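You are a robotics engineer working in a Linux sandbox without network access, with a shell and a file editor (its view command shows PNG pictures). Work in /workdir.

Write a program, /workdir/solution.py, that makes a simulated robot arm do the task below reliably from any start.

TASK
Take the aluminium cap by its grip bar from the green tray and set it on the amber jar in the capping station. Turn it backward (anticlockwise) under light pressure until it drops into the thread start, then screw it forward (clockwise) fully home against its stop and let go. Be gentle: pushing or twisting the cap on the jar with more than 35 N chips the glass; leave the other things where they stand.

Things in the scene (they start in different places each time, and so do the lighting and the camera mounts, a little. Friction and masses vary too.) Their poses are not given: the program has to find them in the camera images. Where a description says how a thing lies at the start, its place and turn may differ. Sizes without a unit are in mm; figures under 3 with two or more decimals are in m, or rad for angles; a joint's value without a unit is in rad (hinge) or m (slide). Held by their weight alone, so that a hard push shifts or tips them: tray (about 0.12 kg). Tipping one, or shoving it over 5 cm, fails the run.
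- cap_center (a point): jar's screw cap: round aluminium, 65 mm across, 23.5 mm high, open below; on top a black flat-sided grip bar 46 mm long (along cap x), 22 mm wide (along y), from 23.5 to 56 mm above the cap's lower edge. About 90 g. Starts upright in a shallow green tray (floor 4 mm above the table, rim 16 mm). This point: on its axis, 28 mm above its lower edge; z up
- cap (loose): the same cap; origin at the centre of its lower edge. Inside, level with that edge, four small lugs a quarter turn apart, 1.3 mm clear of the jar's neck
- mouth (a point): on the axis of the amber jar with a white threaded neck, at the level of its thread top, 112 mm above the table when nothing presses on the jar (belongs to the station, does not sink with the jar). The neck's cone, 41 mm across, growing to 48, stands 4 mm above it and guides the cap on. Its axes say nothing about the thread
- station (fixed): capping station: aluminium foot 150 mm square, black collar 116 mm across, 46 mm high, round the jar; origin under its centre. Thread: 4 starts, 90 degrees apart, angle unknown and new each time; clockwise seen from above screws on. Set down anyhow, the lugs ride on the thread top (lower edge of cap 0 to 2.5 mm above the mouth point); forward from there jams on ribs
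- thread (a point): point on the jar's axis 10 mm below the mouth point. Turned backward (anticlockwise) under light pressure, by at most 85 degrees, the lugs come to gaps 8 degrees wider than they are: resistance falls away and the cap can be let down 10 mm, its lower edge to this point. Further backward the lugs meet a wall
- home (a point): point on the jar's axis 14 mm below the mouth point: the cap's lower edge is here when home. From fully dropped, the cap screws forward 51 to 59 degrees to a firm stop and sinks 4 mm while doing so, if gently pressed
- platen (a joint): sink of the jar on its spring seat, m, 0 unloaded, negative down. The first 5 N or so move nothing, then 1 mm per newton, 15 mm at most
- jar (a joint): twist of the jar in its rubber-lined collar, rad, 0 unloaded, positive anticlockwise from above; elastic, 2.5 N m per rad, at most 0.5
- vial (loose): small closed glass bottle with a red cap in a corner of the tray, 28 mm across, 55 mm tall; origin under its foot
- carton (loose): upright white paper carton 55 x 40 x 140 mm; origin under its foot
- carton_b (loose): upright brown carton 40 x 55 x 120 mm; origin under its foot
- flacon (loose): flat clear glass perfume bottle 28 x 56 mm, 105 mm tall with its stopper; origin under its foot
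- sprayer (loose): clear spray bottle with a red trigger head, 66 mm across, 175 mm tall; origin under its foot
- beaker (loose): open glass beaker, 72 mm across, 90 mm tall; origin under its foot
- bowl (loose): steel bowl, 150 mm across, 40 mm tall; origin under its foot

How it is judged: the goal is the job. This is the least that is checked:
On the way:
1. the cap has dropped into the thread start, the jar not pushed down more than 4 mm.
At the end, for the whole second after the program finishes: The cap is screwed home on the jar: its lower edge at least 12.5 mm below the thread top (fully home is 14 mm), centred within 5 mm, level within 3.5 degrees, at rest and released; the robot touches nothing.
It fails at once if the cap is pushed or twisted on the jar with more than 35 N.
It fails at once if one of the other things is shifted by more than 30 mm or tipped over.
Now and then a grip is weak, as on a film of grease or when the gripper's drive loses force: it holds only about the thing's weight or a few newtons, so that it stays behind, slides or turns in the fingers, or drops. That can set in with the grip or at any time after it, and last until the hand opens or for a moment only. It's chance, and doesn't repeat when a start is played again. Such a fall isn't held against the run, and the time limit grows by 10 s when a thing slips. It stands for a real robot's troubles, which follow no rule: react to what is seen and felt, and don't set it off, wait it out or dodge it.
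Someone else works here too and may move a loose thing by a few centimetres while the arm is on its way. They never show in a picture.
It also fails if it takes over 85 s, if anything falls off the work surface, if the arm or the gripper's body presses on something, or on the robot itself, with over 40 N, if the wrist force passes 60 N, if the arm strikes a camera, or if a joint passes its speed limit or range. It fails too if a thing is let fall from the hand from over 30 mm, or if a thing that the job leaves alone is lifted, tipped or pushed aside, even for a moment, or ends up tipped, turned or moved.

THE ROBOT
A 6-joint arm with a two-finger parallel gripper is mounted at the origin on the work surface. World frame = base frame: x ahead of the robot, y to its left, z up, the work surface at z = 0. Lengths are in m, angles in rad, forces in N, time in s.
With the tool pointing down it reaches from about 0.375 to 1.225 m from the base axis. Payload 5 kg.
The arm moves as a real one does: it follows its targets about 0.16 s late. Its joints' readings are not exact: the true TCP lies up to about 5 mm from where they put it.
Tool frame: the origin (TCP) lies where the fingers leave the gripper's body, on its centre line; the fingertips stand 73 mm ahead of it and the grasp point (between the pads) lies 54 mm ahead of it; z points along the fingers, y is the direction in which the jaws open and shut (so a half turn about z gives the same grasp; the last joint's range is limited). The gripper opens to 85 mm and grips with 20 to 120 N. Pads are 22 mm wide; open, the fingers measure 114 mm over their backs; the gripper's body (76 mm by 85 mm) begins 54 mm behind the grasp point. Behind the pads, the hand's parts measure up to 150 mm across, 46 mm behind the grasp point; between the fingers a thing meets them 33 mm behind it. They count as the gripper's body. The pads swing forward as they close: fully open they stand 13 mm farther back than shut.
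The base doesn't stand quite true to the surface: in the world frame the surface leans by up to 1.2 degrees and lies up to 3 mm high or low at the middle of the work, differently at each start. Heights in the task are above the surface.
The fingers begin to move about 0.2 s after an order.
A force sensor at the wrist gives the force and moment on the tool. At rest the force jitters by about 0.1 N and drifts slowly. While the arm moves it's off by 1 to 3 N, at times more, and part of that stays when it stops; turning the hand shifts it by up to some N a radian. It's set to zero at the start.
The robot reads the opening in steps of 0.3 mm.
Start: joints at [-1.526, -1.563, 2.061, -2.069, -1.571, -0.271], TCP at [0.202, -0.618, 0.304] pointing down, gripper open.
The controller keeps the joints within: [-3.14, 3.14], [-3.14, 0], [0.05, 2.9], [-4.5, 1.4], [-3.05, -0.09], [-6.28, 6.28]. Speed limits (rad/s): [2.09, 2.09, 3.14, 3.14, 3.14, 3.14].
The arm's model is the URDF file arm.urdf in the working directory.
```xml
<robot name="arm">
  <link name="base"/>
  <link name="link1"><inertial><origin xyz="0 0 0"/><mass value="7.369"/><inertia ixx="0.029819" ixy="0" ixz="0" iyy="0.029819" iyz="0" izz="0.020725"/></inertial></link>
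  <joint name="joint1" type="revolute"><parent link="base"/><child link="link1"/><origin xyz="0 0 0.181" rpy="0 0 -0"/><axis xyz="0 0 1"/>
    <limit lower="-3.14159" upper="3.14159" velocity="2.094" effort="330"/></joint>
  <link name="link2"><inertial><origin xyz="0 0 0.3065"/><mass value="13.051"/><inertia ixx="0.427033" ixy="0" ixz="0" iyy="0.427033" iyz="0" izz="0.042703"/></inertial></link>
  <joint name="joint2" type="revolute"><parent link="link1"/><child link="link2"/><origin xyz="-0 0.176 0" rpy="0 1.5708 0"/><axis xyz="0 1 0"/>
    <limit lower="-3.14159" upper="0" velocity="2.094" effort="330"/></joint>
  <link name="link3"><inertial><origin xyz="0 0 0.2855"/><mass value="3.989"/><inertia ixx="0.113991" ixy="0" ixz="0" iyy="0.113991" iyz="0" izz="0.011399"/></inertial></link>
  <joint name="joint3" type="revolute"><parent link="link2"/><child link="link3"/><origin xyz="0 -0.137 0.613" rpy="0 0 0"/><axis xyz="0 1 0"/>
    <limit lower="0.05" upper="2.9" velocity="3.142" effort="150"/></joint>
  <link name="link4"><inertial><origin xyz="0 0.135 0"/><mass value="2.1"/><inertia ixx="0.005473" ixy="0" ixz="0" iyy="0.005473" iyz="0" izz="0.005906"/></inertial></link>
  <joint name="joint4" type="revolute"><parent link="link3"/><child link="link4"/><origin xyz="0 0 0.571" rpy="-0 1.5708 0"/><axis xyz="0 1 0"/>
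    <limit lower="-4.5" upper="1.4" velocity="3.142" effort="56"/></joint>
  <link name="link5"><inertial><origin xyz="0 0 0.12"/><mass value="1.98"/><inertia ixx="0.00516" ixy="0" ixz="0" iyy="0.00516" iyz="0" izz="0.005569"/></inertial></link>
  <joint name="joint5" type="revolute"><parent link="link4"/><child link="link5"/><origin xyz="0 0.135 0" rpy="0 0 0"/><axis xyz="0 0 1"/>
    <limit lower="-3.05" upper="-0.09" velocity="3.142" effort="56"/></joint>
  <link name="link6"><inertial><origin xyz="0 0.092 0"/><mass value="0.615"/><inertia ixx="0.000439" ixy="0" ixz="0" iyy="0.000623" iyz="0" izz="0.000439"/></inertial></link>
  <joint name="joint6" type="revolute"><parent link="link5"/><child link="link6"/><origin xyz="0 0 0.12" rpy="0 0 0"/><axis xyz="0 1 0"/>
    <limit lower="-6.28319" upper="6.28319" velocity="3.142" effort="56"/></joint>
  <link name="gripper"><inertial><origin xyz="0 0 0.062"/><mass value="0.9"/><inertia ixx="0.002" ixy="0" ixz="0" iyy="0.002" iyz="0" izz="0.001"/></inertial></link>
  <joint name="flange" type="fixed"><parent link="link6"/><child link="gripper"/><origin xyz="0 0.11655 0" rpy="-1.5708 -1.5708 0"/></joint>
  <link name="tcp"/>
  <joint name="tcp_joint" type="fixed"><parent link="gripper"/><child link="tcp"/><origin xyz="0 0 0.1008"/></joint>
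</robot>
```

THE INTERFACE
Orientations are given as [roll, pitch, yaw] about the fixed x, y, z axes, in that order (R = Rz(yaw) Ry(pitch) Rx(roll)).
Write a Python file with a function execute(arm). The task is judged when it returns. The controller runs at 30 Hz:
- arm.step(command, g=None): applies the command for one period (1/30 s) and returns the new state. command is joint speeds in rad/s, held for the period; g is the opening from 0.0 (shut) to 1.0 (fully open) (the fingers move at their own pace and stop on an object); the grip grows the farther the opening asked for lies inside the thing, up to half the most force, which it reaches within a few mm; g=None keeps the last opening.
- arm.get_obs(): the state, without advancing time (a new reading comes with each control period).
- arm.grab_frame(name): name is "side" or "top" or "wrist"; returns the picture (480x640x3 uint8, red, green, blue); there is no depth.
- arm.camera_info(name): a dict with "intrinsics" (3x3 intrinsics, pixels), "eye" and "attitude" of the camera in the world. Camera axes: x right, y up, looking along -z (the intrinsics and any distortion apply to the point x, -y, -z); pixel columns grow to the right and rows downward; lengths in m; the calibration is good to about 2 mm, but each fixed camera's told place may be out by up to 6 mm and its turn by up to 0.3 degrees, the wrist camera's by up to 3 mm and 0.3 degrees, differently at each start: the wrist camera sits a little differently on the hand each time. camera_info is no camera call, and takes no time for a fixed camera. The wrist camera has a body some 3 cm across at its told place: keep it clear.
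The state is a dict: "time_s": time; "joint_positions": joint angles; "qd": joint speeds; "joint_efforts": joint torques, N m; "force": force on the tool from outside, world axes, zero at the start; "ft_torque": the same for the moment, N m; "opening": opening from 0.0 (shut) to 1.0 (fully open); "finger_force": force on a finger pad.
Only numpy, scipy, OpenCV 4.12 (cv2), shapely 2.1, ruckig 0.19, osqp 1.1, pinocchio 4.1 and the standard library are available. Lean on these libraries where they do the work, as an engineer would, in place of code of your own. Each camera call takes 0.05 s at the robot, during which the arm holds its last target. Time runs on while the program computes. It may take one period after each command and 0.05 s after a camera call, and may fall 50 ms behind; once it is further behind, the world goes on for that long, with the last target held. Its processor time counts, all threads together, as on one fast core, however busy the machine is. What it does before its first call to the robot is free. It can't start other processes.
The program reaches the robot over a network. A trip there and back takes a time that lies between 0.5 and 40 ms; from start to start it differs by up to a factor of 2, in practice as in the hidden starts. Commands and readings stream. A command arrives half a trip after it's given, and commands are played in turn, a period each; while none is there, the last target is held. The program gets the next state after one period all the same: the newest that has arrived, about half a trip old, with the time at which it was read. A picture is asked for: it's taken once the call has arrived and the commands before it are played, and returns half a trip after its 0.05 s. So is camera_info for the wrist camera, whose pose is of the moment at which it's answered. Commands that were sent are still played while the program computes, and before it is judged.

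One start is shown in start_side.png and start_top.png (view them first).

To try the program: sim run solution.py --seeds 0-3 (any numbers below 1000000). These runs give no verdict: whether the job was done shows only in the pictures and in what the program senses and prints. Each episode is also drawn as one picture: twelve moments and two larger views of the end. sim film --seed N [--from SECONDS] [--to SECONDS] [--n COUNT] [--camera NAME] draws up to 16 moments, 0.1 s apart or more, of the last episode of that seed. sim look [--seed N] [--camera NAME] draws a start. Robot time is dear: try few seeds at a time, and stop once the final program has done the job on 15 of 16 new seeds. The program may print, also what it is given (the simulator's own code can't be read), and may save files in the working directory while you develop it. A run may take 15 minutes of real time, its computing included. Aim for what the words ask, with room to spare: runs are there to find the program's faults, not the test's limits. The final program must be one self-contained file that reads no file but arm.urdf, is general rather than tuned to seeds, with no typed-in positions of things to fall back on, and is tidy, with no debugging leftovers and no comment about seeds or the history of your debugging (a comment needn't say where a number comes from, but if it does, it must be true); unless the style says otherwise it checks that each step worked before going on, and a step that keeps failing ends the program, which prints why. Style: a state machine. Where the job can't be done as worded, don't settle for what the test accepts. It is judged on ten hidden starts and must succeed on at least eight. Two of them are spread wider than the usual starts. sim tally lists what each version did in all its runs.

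View /workdir/start_side.png

View /workdir/start_top.png

```bash
cd /workdir; ls -la; sim --help; sim run --help; sim look --help; sim film --help; nproc; python --version; cat arm.urdf | head -5
```

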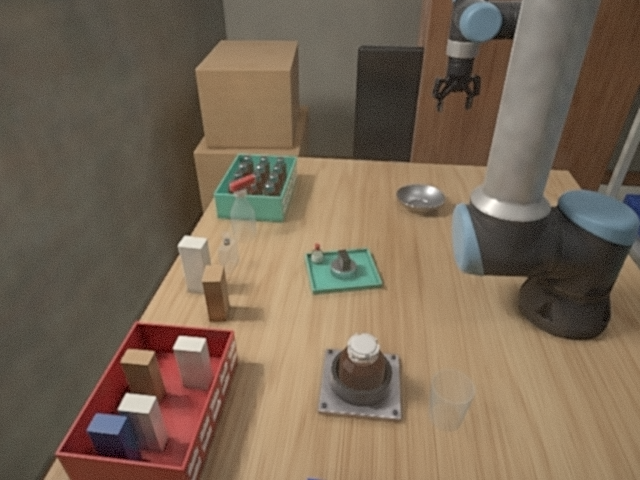

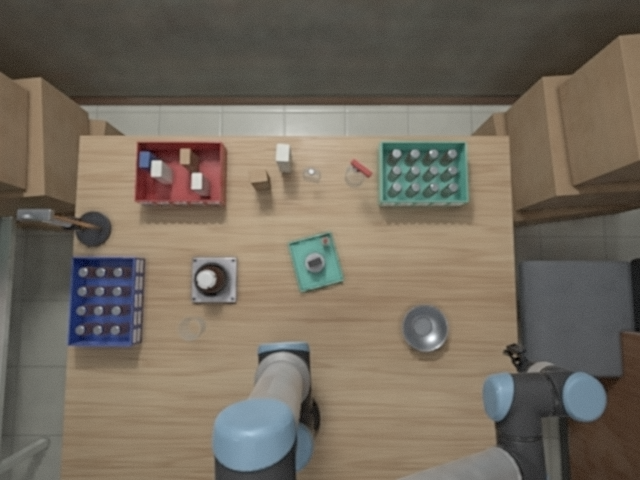

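```text
total 852
drwxr-xr-x  3 agent agent   4096 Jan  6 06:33 .
drwxr-xr-x 23 root  root    4096 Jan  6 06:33 ..
-rw-r--r--  1 agent agent   2861 Jan  1  1970 arm.urdf
drwxr-xr-x  2 agent agent   4096 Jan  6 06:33 pics
-rw-r--r--  1 agent agent 455099 Jan  1  1970 start_side.png
-rw-r--r--  1 agent agent 394029 Jan  1  1970 start_top.png
usage: sim [-h] {run,look,film,tally} ...

positional arguments:
  {run,look,film,tally}

options:
  -h, --help            show this help message and exit
usage: sim run [-h] [--seeds SEEDS] [--film] program

positional arguments:
  program

options:
  -h, --help     show this help message and exit
  --seeds SEEDS
  --film
usage: sim look [-h] [--seed SEED] [--camera CAMERA]

options:
  -h, --help       show this help message and exit
  --seed SEED
  --camera CAMERA
usage: sim film [-h] [--seed SEED] [--from START] [--to STOP] [--n N]
                [--camera CAMERA]

options:
  -h, --help       show this help message and exit
  --seed SEED
  --from START
  --to STOP
  --n N
  --camera CAMERA
4
Python 3.13.15
<robot name="arm">
  <link name="base"/>
  <link name="link1"><inertial><origin xyz="0 0 0"/><mass value="7.369"/><inertia ixx="0.029819" ixy="0" ixz="0" iyy="0.029819" iyz="0" izz="0.020725"/></inertial></link>
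  <joint name="joint1" type="revolute"><parent link="base"/><child link="link1"/><origin xyz="0 0 0.181" rpy="0 0 -0"/><axis xyz="0 0 1"/>
    <limit lower="-3.14159" upper="3.14159" velocity="2.094" effort="330"/></joint>
```

```bash
cd /workdir; for s in 1 2 3 4 5 6 7 8; do sim look --seed $s --camera top; done; sim look --seed 1 --camera wrist; sim look --seed 1; ls pics
```

```text
picture: /workdir/pics/look_1.png
picture: /workdir/pics/look_2.png
picture: /workdir/pics/look_3.png
picture: /workdir/pics/look_4.png
picture: /workdir/pics/look_5.png
picture: /workdir/pics/look_6.png
picture: /workdir/pics/look_7.png
picture: /workdir/pics/look_8.png
picture: /workdir/pics/look_9.png
picture: /workdir/pics/look_10.png
look_1.png
look_10.png
look_2.png
look_3.png
look_4.png
look_5.png
look_6.png
look_7.png
look_8.png
look_9.png
```

```bash
cd /workdir; python -c "
import cv2,numpy as np
im=[cv2.imread(f'pics/look_{i}.png') for i in range(1,11)]
print([i.shape for i in im])
cv2.imwrite('m.png',np.vstack([np.hstack([i[80:400] for i in im[k:k+3]]) for k in (0,3,6)]))"
```

View /workdir/m.png

View /workdir/pics/look_9.png

```text
[(480, 640, 3), (480, 640, 3), (480, 640, 3), (480, 640, 3), (480, 640, 3), (480, 640, 3), (480, 640, 3), (480, 640, 3), (480, 640, 3), (480, 640, 3)]
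```

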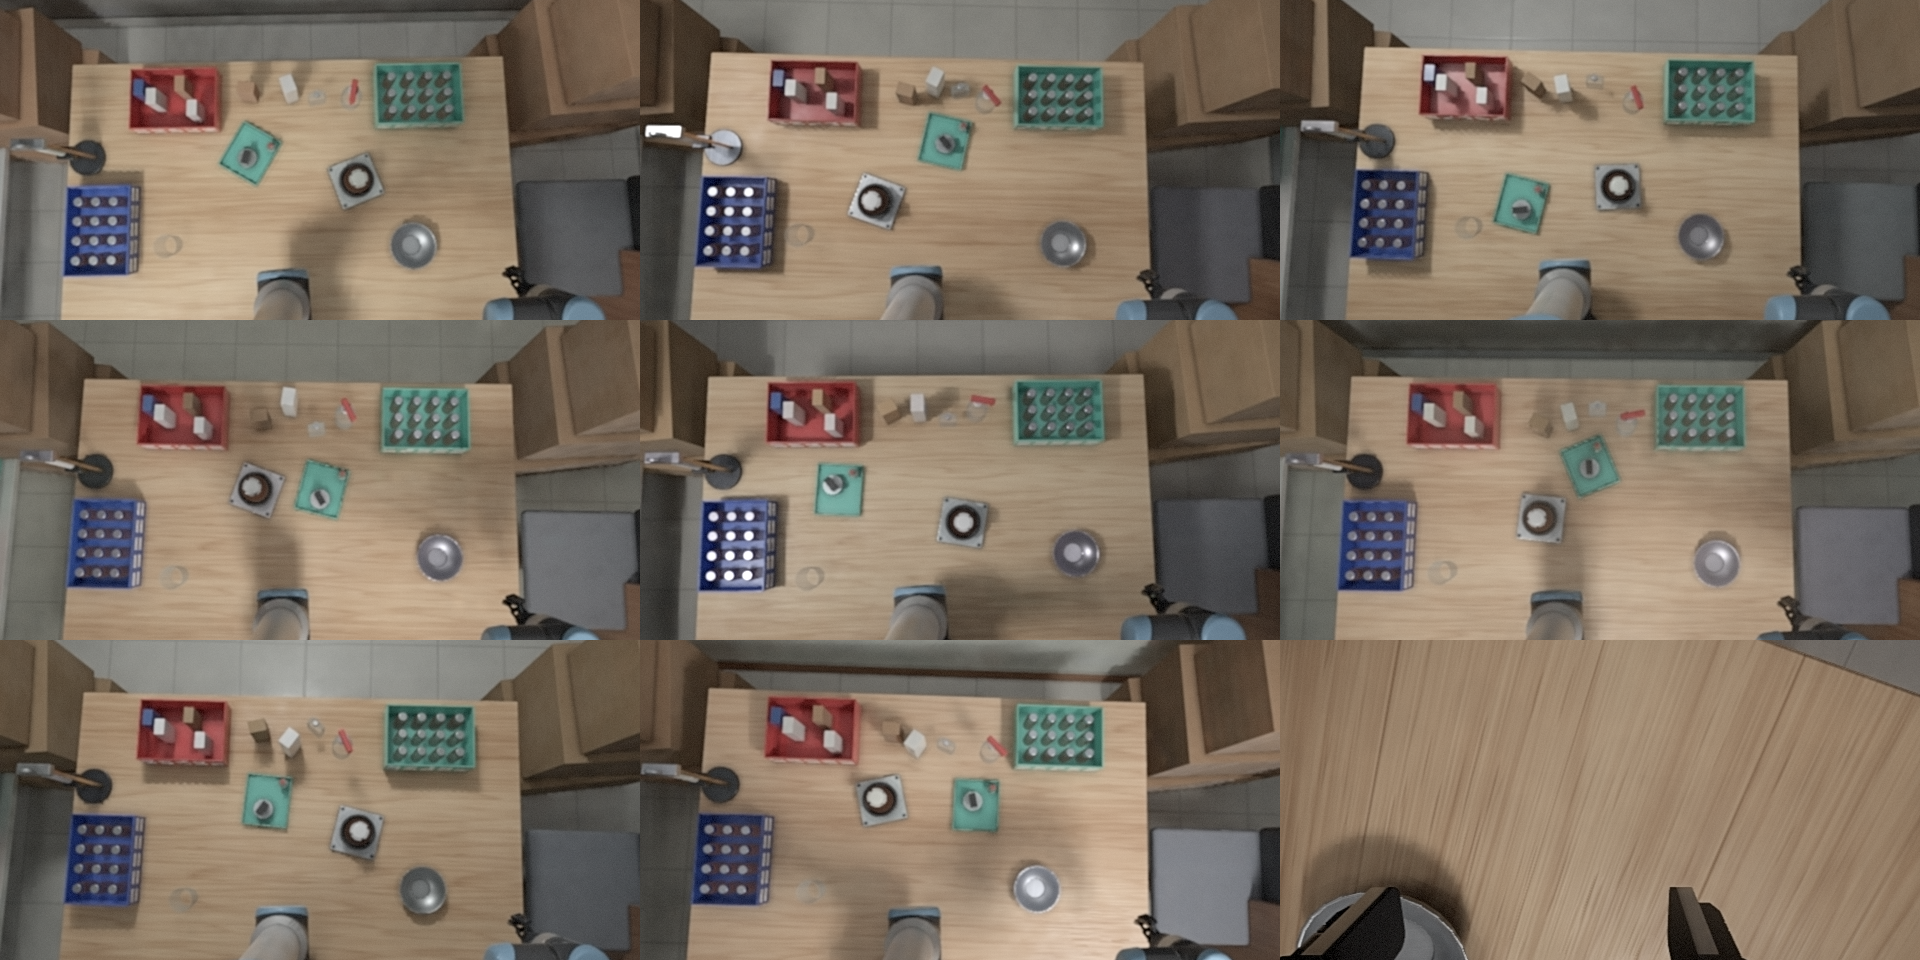

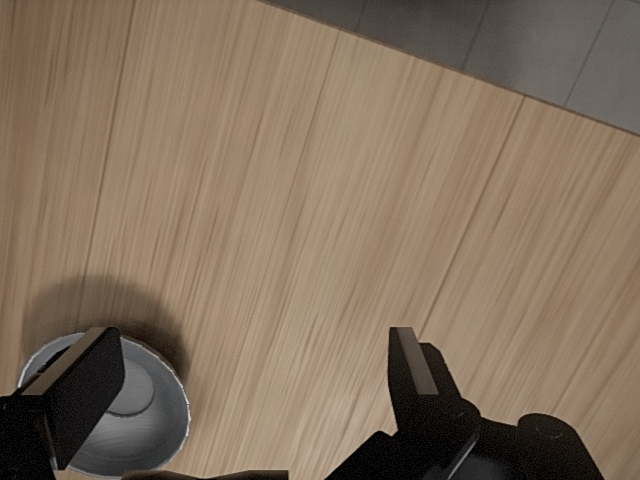

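```bash
cd /workdir; mkdir -p d; cat > p0.py <<'E'
import numpy as np, cv2, pickle, time, os
def execute(arm):
    o=arm.get_obs(); print(o)
    d={}
    for n in ("top","side","wrist"):
        d[n]=(arm.grab_frame(n),arm.camera_info(n)); print(n,d[n][1], arm.get_obs()['time_s'])
    d['obs']=o
    pickle.dump(d,open('d/p0_%d.pkl'%time.time_ns(),'wb'))
    for i in range(5): print(arm.step(np.zeros(6)))
E
sim run p0.py --seeds 1; ls d
```

```text
seed 1: ran (1.78 s)
  peaks (forces smoothed over 0.04 s; joint_speed as a share of its limit): {'wrist_N': 0.03, 'joint_speed': 0.0}
  printed:
    {'time_s': 0.0, 'joint_positions': array([-1.52599956, -1.56329867,  2.06120028, -2.06880167, -1.5707997 ,
           -0.27099903]), 'qd': array([-4.40450378e-04,  5.43696887e-04, -2.16961953e-03, -9.46073027e-05,
            2.60933617e-03,  1.99601111e-03]), 'joint_efforts': array([  0.79072826, -42.3802107 , -41.35020708,  -4.15270458,
             0.08148635,   0.05333011]), 'force': array([0., 0., 0.]), 'ft_torque': array([0.0071569 , 0.00477099, 0.0026968 ]), 'finger_force': 0.0, 'opening': 0.9999999999999999}
    top {'intrinsics': array([[425.04092891,   0.        , 317.89674898],
           [  0.        , 425.04092891, 241.34970506],
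           [  0.        ,   0.        ,   1.        ]]), 'eye': array([ 0.44779321, -0.08806899,  1.43112243]), 'attitude': array([ 9.53417583e-02,  9.65170789e-04, -1.59124002e+00])} 0.0667
    side {'intrinsics': array([[464.08371293,   0.        , 314.37526018],
           [  0.        , 464.08371293, 239.20865837],
           [  0.        ,   0.        ,   1.        ]]), 'eye': array([0.4803753 , 0.85392481, 0.74893025]), 'attitude': array([ 9.65234788e-01,  1.30777448e-03, -3.03750774e+00])} 0.1583
    wrist {'intrinsics': array([[452.77850333,   0.        , 324.09085669],
           [  0.        , 452.77850333, 242.47335297],
           [  0.        ,   0.        ,   1.        ]]), 'eye': array([ 0.20466309, -0.69615857,  0.3736653 ]), 'attitude': array([-3.00760372e-01,  1.56285426e-04, -2.82664319e+00])} 0.2833
    {'time_s': 0.3167, 'joint_positions': array([-1.5259998 , -1.56329984,  2.06120437, -2.06879665, -1.57079896,
           -0.27099718]), 'qd': array([ 0.00033918,  0.00045678, -0.00067298, -0.00357234,  0.00038651,
            0.00019536]), 'joint_efforts': array([  0.73237081, -42.42641674, -41.3701865 ,  -4.12520487,
             0.06974756,  -0.04505743]), 'force': array([-0.01154251, -0.01627213,  0.03431605]), 'ft_torque': array([ 0.00043396,  0.00437544, -0.01569967]), 'finger_force': 0.0, 'opening': 0.9999999999999999}
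    {'time_s': 0.35, 'joint_positions': array([-1.52599741, -1.56329955,  2.06119808, -2.06880295, -1.57080326,
           -0.27099916]), 'qd': array([-0.0001963 , -0.00039362,  0.00071966, -0.00012171, -0.00099084,
           -0.00124035]), 'joint_efforts': array([ 7.28708283e-01, -4.24641988e+01, -4.13968459e+01, -4.10434242e+00,
            6.61802432e-02, -7.49600181e-03]), 'force': array([-0.02754497,  0.07784435,  0.1081588 ]), 'ft_torque': array([0.00041467, 0.00049311, 0.00727483]), 'finger_force': 0.0, 'opening': 0.9999999999999999}
    {'time_s': 0.3833, 'joint_positions': array([-1.52600182, -1.56329851,  2.06119936, -2.06879754, -1.57080239,
           -0.27099892]), 'qd': array([ 0.00128563,  0.00017828, -0.00017047, -0.00099757, -0.00180616,
            0.00033934]), 'joint_efforts': array([ 7.53749825e-01, -4.24917406e+01, -4.14097351e+01, -4.09768962e+00,
            1.00720738e-01, -8.43978669e-03]), 'force': array([ 0.02112234,  0.05044572, -0.0708709 ]), 'ft_torque': array([ 0.00418277, -0.00105069,  0.00619687]), 'finger_force': 0.0, 'opening': 0.9999999999999999}
    {'time_s': 0.4167, 'joint_positions': array([-1.52599978, -1.56330153,  2.0611991 , -2.0688004 , -1.57079773,
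           -0.27099917]), 'qd': array([-9.81984797e-04,  2.94190083e-03,  1.03019904e-04,  1.89474805e-06,
            2.89586687e-03,  1.01004870e-03]), 'joint_efforts': array([ 7.46298784e-01, -4.24045416e+01, -4.14045110e+01, -4.07692525e+00,
            5.64440455e-02, -1.47112913e-02]), 'force': array([ 0.13629648,  0.14262032, -0.08278205]), 'ft_torque': array([-0.00308175,  0.0003789 , -0.00019356]), 'finger_force': 0.0, 'opening': 0.9999999999999999}
    {'time_s': 0.45, 'joint_positions': array([-1.5259998 , -1.56330005,  2.06119964, -2.06879907, -1.57080037,
           -0.27100115]), 'qd': array([ 0.00035931,  0.00120797, -0.00059668, -0.00023214,  0.00101934,
           -0.00064091]), 'joint_efforts': array([ 6.72401205e-01, -4.24254209e+01, -4.14495804e+01, -4.10850489e+00,
            1.27983526e-01, -1.03840815e-02]), 'force': array([-5.17223350e-03,  2.44166731e-05,  1.31889839e-01]), 'ft_torque': array([-0.00374833, -0.0011505 , -0.00223798]), 'finger_force': 0.0, 'opening': 0.9999999999999999}
seed 1 drawn, picture: /workdir/pics/film_1_1.png
1 run
p0_1799217351628380989.pkl
```

```bash
cd /workdir; cat > a0.py <<'E'
import pinocchio as pin, numpy as np, pickle, glob
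np.set_printoptions(precision=4,suppress=True)
d=pickle.load(open(glob.glob('d/p0*')[0],'rb'))
m=pin.buildModelFromUrdf('arm.urdf');da=m.createData();f=m.getFrameId('tcp')
pin.framesForwardKinematics(m,da,d['obs']['joint_positions']);T=da.oMf[f];print(T, pin.rpy.matrixToRpy(T.rotation))
c=d['wrist'][1];C=pin.SE3(pin.rpy.rpyToMatrix(c['attitude']),c['eye']);print(T.inverse()*C)
E
python a0.py
```

```text
  R =
    0.310576    -0.950548   -2.544e-06
   -0.950548    -0.310576 -9.75893e-05
 9.19732e-05  3.27271e-05           -1
  p =  0.201871 -0.617871  0.303943
 [ 3.1416 -0.0001 -1.255 ]
  R =
-0.000850017     0.955084     0.296334
           1   0.00075585  0.000432338
 0.000188934     0.296334    -0.955084
  p =  0.0752897  0.0216623 -0.0697151
```

```bash
cd /workdir; cat > base.py <<'E'
import cv2
import numpy as np
import pinocchio as pin
from ruckig import InputParameter, Ruckig, Trajectory
DT=1/30
cv2.setNumThreads(1)
def rot(yaw): return pin.rpy.rpyToMatrix(np.pi,0.,yaw)
class Cam:
    def __init__(s,K,R,t): s.K,s.R,s.t=K,R,t
    @staticmethod
    def of(i): return Cam(i['intrinsics'],pin.rpy.rpyToMatrix(np.array(i['attitude']))@np.diag([1.,-1,-1]),np.array(i['eye']))
    def project(s,p):
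        c=(p-s.t)@s.R@s.K.T
        return c[...,:2]/c[...,2:]
    def plan(s,img,x0,y0,nx,ny,res,z):
        H=s.K@s.R.T@np.array([[0,res,x0-s.t[0]],[res,0,y0-s.t[1]],[0,0,z-s.t[2]]])
        return cv2.warpPerspective(img,H,(ny,nx),flags=cv2.INTER_LINEAR|cv2.WARP_INVERSE_MAP)
def ring(r0,r1,res):
    n=int(r1/res)+1;y,x=np.mgrid[-n:n+1,-n:n+1]*res;r=np.hypot(x,y);k=((r>=r0)&(r<=r1)).astype(np.float32);return k/k.sum()
def coarse(img,cam):
    res=.003;x0,y0=.2,-.6;nx,ny=270,400
    P=lambda z:cam.plan(img,x0,y0,nx,ny,res,z)
    f=lambda a,r0,r1:cv2.filter2D(a.astype(np.float32),-1,ring(r0,r1,res))
    g=lambda z:np.log(P(z).astype(np.float32).mean(2)+10)
    dark=f(g(.046),.04,.055)
    s=np.minimum(f(g(.114),0,.018),f(g(.01),.063,.073))-dark
    i,j=np.unravel_index(s.argmax(),s.shape);st=np.array([x0+i*res,y0+j*res])
    h=cv2.cvtColor(P(.01),cv2.COLOR_RGB2HSV)
    m=cv2.inRange(h,(65,70,40),(95,255,255))
    out=[]
    for c in cv2.findContours(m,cv2.RETR_EXTERNAL,cv2.CHAIN_APPROX_SIMPLE)[0]:
        (u,v),wh,_=cv2.minAreaRect(c);wh=np.sort(wh)*res
        out.append((np.abs(wh-[.14,.165]).sum(),x0+v*res,y0+u*res,wh))
    o=min(out,key=lambda a:a[0]);print('station',st,s.max(),'tray',o)
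    return st,np.array(o[1:3])
class Robot:
    def __init__(s,arm):
        s.arm=arm;s.m=pin.buildModelFromUrdf('arm.urdf');s.d=s.m.createData();s.f=s.m.getFrameId('tcp')
        s.obs=arm.get_obs();s.q=np.array(s.obs['joint_positions']);T=s.fk(s.q);s.pose=np.r_[T.translation,s.q[0]-s.q[5]];s.log=[]
    def fk(s,q):
        pin.framesForwardKinematics(s.m,s.d,q);return s.d.oMf[s.f].copy()
    def ik(s,p):
        G=pin.SE3(rot(p[3]),p[:3].copy());q=s.q.copy()
        for _ in range(3):
            e=pin.log6(s.fk(q).inverse()*G).vector
            q=q+np.linalg.solve(pin.computeFrameJacobian(s.m,s.d,q,s.f),e)
        return q
    def step(s,p=None,g=None):
        if p is not None: s.pose=np.array(p,float)
        q=s.ik(s.pose);s.obs=s.arm.step((q-s.q)/DT,g);s.q=q
        T=s.fk(s.obs['joint_positions']);o=s.obs
        s.log.append(np.r_[o['time_s'],s.pose,T.translation,o['joint_positions'][0]-o['joint_positions'][5],o['force'],o['ft_torque'],o['opening'],o['finger_force']])
    def wait(s,t,g=None):
        for _ in range(round(t/DT)): s.step(g=g)
    def move(s,p,v=.5,g=None):
        cyl=lambda p:[np.hypot(p[0],p[1]),np.arctan2(p[1],p[0]),p[2],p[3]-np.arctan2(p[1],p[0])]
        i=InputParameter(4);i.current_position=cyl(s.pose);i.target_position=cyl(p)
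        i.max_velocity=[v,v*2,v,2.2];i.max_acceleration=[1.2,2,1.2,5];i.max_jerk=[6,10,6,30]
        tr=Trajectory(4);Ruckig(4).calculate(i,tr)
        for k in range(1,int(tr.duration/DT)+2):
            r,a,z,y=tr.at_time(min(k*DT,tr.duration))[0]
            s.step([r*np.cos(a),r*np.sin(a),z,y+a],g)
E
cat base.py > p1.py; cat >> p1.py <<'E'
import pickle,time
def execute(arm):
    r=Robot(arm);D=[]
    def snap(tag,n='wrist'):
        img=arm.grab_frame(n);i=arm.camera_info(n);o=arm.get_obs();D.append((tag,img,i,o))
        if n=='wrist':
            T=r.fk(o['joint_positions']);c=Cam.of(i);print(tag,np.round(T.actInv(c.t)*1e3,2),np.round((T.translation-r.pose[:3])*1e3,2),o['force'].round(2),o['ft_torque'].round(3),round(o['time_s'],2))
        return img,Cam.of(i)
    st,tr=coarse(*snap('top','top'));snap('side','side')
    r.move([*st,.33,0]);r.wait(.4);snap('s_hi')
    for y in (0,np.pi/2,np.pi):
        r.move([*st,.23,y]);r.wait(.4);snap('s')
    r.move([*st,.33,np.pi]);r.move([*tr,.33,np.pi]);r.wait(.4);snap('c_hi')
    for y in (np.pi,np.pi/2):
        r.move([*tr,.17,y]);r.wait(.4);snap('c')
    pickle.dump((D,np.array(r.log)),open('d/p1_%d.pkl'%time.time_ns(),'wb'))
E
sim run p1.py --seeds 1-3
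cat > show.py <<'E'
import pickle,glob,sys,cv2,numpy as np
F=sorted(glob.glob('d/p1*'))
rows=[]
for f in F:
    D,_=pickle.load(open(f,'rb'));rows.append(np.hstack([D[k][1][...,::-1] for k in (3,6,7)]))
cv2.imwrite('m.png',np.vstack(rows))
E
python show.py
```

View /workdir/m.png

```text
seed 1: ran (14.67 s)
  peaks (forces smoothed over 0.04 s; joint_speed as a share of its limit): {'wrist_N': 1.85, 'joint_speed': 0.68}
  printed:
    station [ 0.518 -0.213] 0.97544765 tray (np.float64(0.005140602111816411), 0.6179685363769531, 0.13925944519042976, array([0.13946282, 0.16039658]))
    s_hi [ 75.29  21.66 -69.72] [ 0.   -0.01 -0.  ] [ 0.94  2.67 -0.02] [ 0.014 -0.017  0.049] 2.25
    s [ 75.29  21.66 -69.71] [-0.   -0.    0.01] [ 0.88  2.86 -0.07] [ 0.024 -0.008  0.05 ] 3.6
    s [ 75.29  21.66 -69.71] [0. 0. 0.] [-2.08  4.35  0.18] [0.037 0.011 0.052] 5.46
    s [ 75.29  21.66 -69.71] [-0. -0.  0.] [-3.46  1.15  0.22] [ 0.012  0.017 -0.009] 7.32
    c_hi [ 75.29  21.66 -69.71] [-0.   -0.01  0.  ] [-3.72  1.21  0.08] [ 0.022  0.018 -0.004] 10.01
    c [ 75.29  21.66 -69.71] [ 0.   -0.    0.01] [-3.56  1.08 -0.04] [ 0.023  0.019 -0.004] 11.49
    c [ 75.29  21.66 -69.71] [ 0. -0.  0.] [-2.    4.27  0.17] [0.039 0.008 0.063] 13.35
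seed 2: ran (15.14 s)
  peaks (forces smoothed over 0.04 s; joint_speed as a share of its limit): {'wrist_N': 2.08, 'joint_speed': 0.68}
  printed:
    station [0.455 0.168] 1.0111156 tray (np.float64(0.005675689697265618), 0.6623285369873047, -0.057212448120117165, array([0.14058202, 0.15990633]))
    s_hi [ 75.29  21.66 -69.71] [ 0.01 -0.01  0.  ] [0.12 0.76 0.11] [ 0.009 -0.013 -0.002] 2.99
    s [ 75.29  21.66 -69.71] [ 0.   -0.    0.01] [0.02 0.82 0.19] [ 0.009  0.002 -0.004] 4.33
    s [ 75.29  21.66 -69.71] [ 0. -0. -0.] [-1.41  0.94  0.32] [ 0.009 -0.018  0.012] 6.17
    s [ 75.29  21.66 -69.71] [ 0. -0.  0.] [-1.47 -0.42 -0.  ] [ 0.024 -0.019  0.018] 8.02
    c_hi [ 75.29  21.66 -69.71] [-0.01  0.01 -0.  ] [-1.31 -0.33 -0.21] [ 0.025 -0.029  0.022] 10.52
    c [ 75.29  21.66 -69.71] [-0.   -0.    0.01] [-1.29 -0.37  0.12] [ 0.013 -0.022  0.021] 11.99
    c [ 75.3   21.66 -69.71] [ 0. -0.  0.] [-1.41  0.9   0.14] [-0.    -0.022  0.013] 13.83
seed 3: ran (14.74 s)
  peaks (forces smoothed over 0.04 s; joint_speed as a share of its limit): {'wrist_N': 1.76, 'joint_speed': 0.68}
  printed:
    station [ 0.485 -0.144] 1.0074251 tray (np.float64(0.006561531066894527), 0.4235, 0.17699990844726565, array([0.14098692, 0.15942539]))
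    s_hi [ 75.29  21.66 -69.72] [ 0.   -0.01 -0.  ] [-0.85 -0.06 -0.38] [0.015 0.012 0.003] 2.33
    s [ 75.29  21.66 -69.71] [-0.    0.    0.01] [-1.02 -0.03 -0.18] [ 0.008  0.007 -0.003] 3.67
    s [ 75.29  21.66 -69.72] [-0. -0. -0.] [-1.02 -0.94 -0.37] [-0.006  0.002  0.009] 5.51
    s [ 75.29  21.66 -69.72] [-0.  0. -0.] [-0.36 -1.36 -0.25] [-0.002 -0.005  0.008] 7.35
    c_hi [ 75.29  21.66 -69.72] [ 0.01 -0.01 -0.  ] [ 0.02 -1.18 -0.2 ] [ 0.004 -0.004  0.012] 10.1
    c [ 75.29  21.66 -69.72] [-0. -0.  0.] [-0.38 -1.16 -0.34] [ 0.004 -0.001  0.011] 11.58
    c [ 75.29  21.66 -69.71] [-0. -0. -0.] [-0.98 -0.94 -0.37] [0.005 0.004 0.007] 13.43
seed 1 drawn, picture: /workdir/pics/film_4_1.png
seed 2 drawn, picture: /workdir/pics/film_4_2.png
seed 3 drawn, picture: /workdir/pics/film_4_3.png
3 run
```

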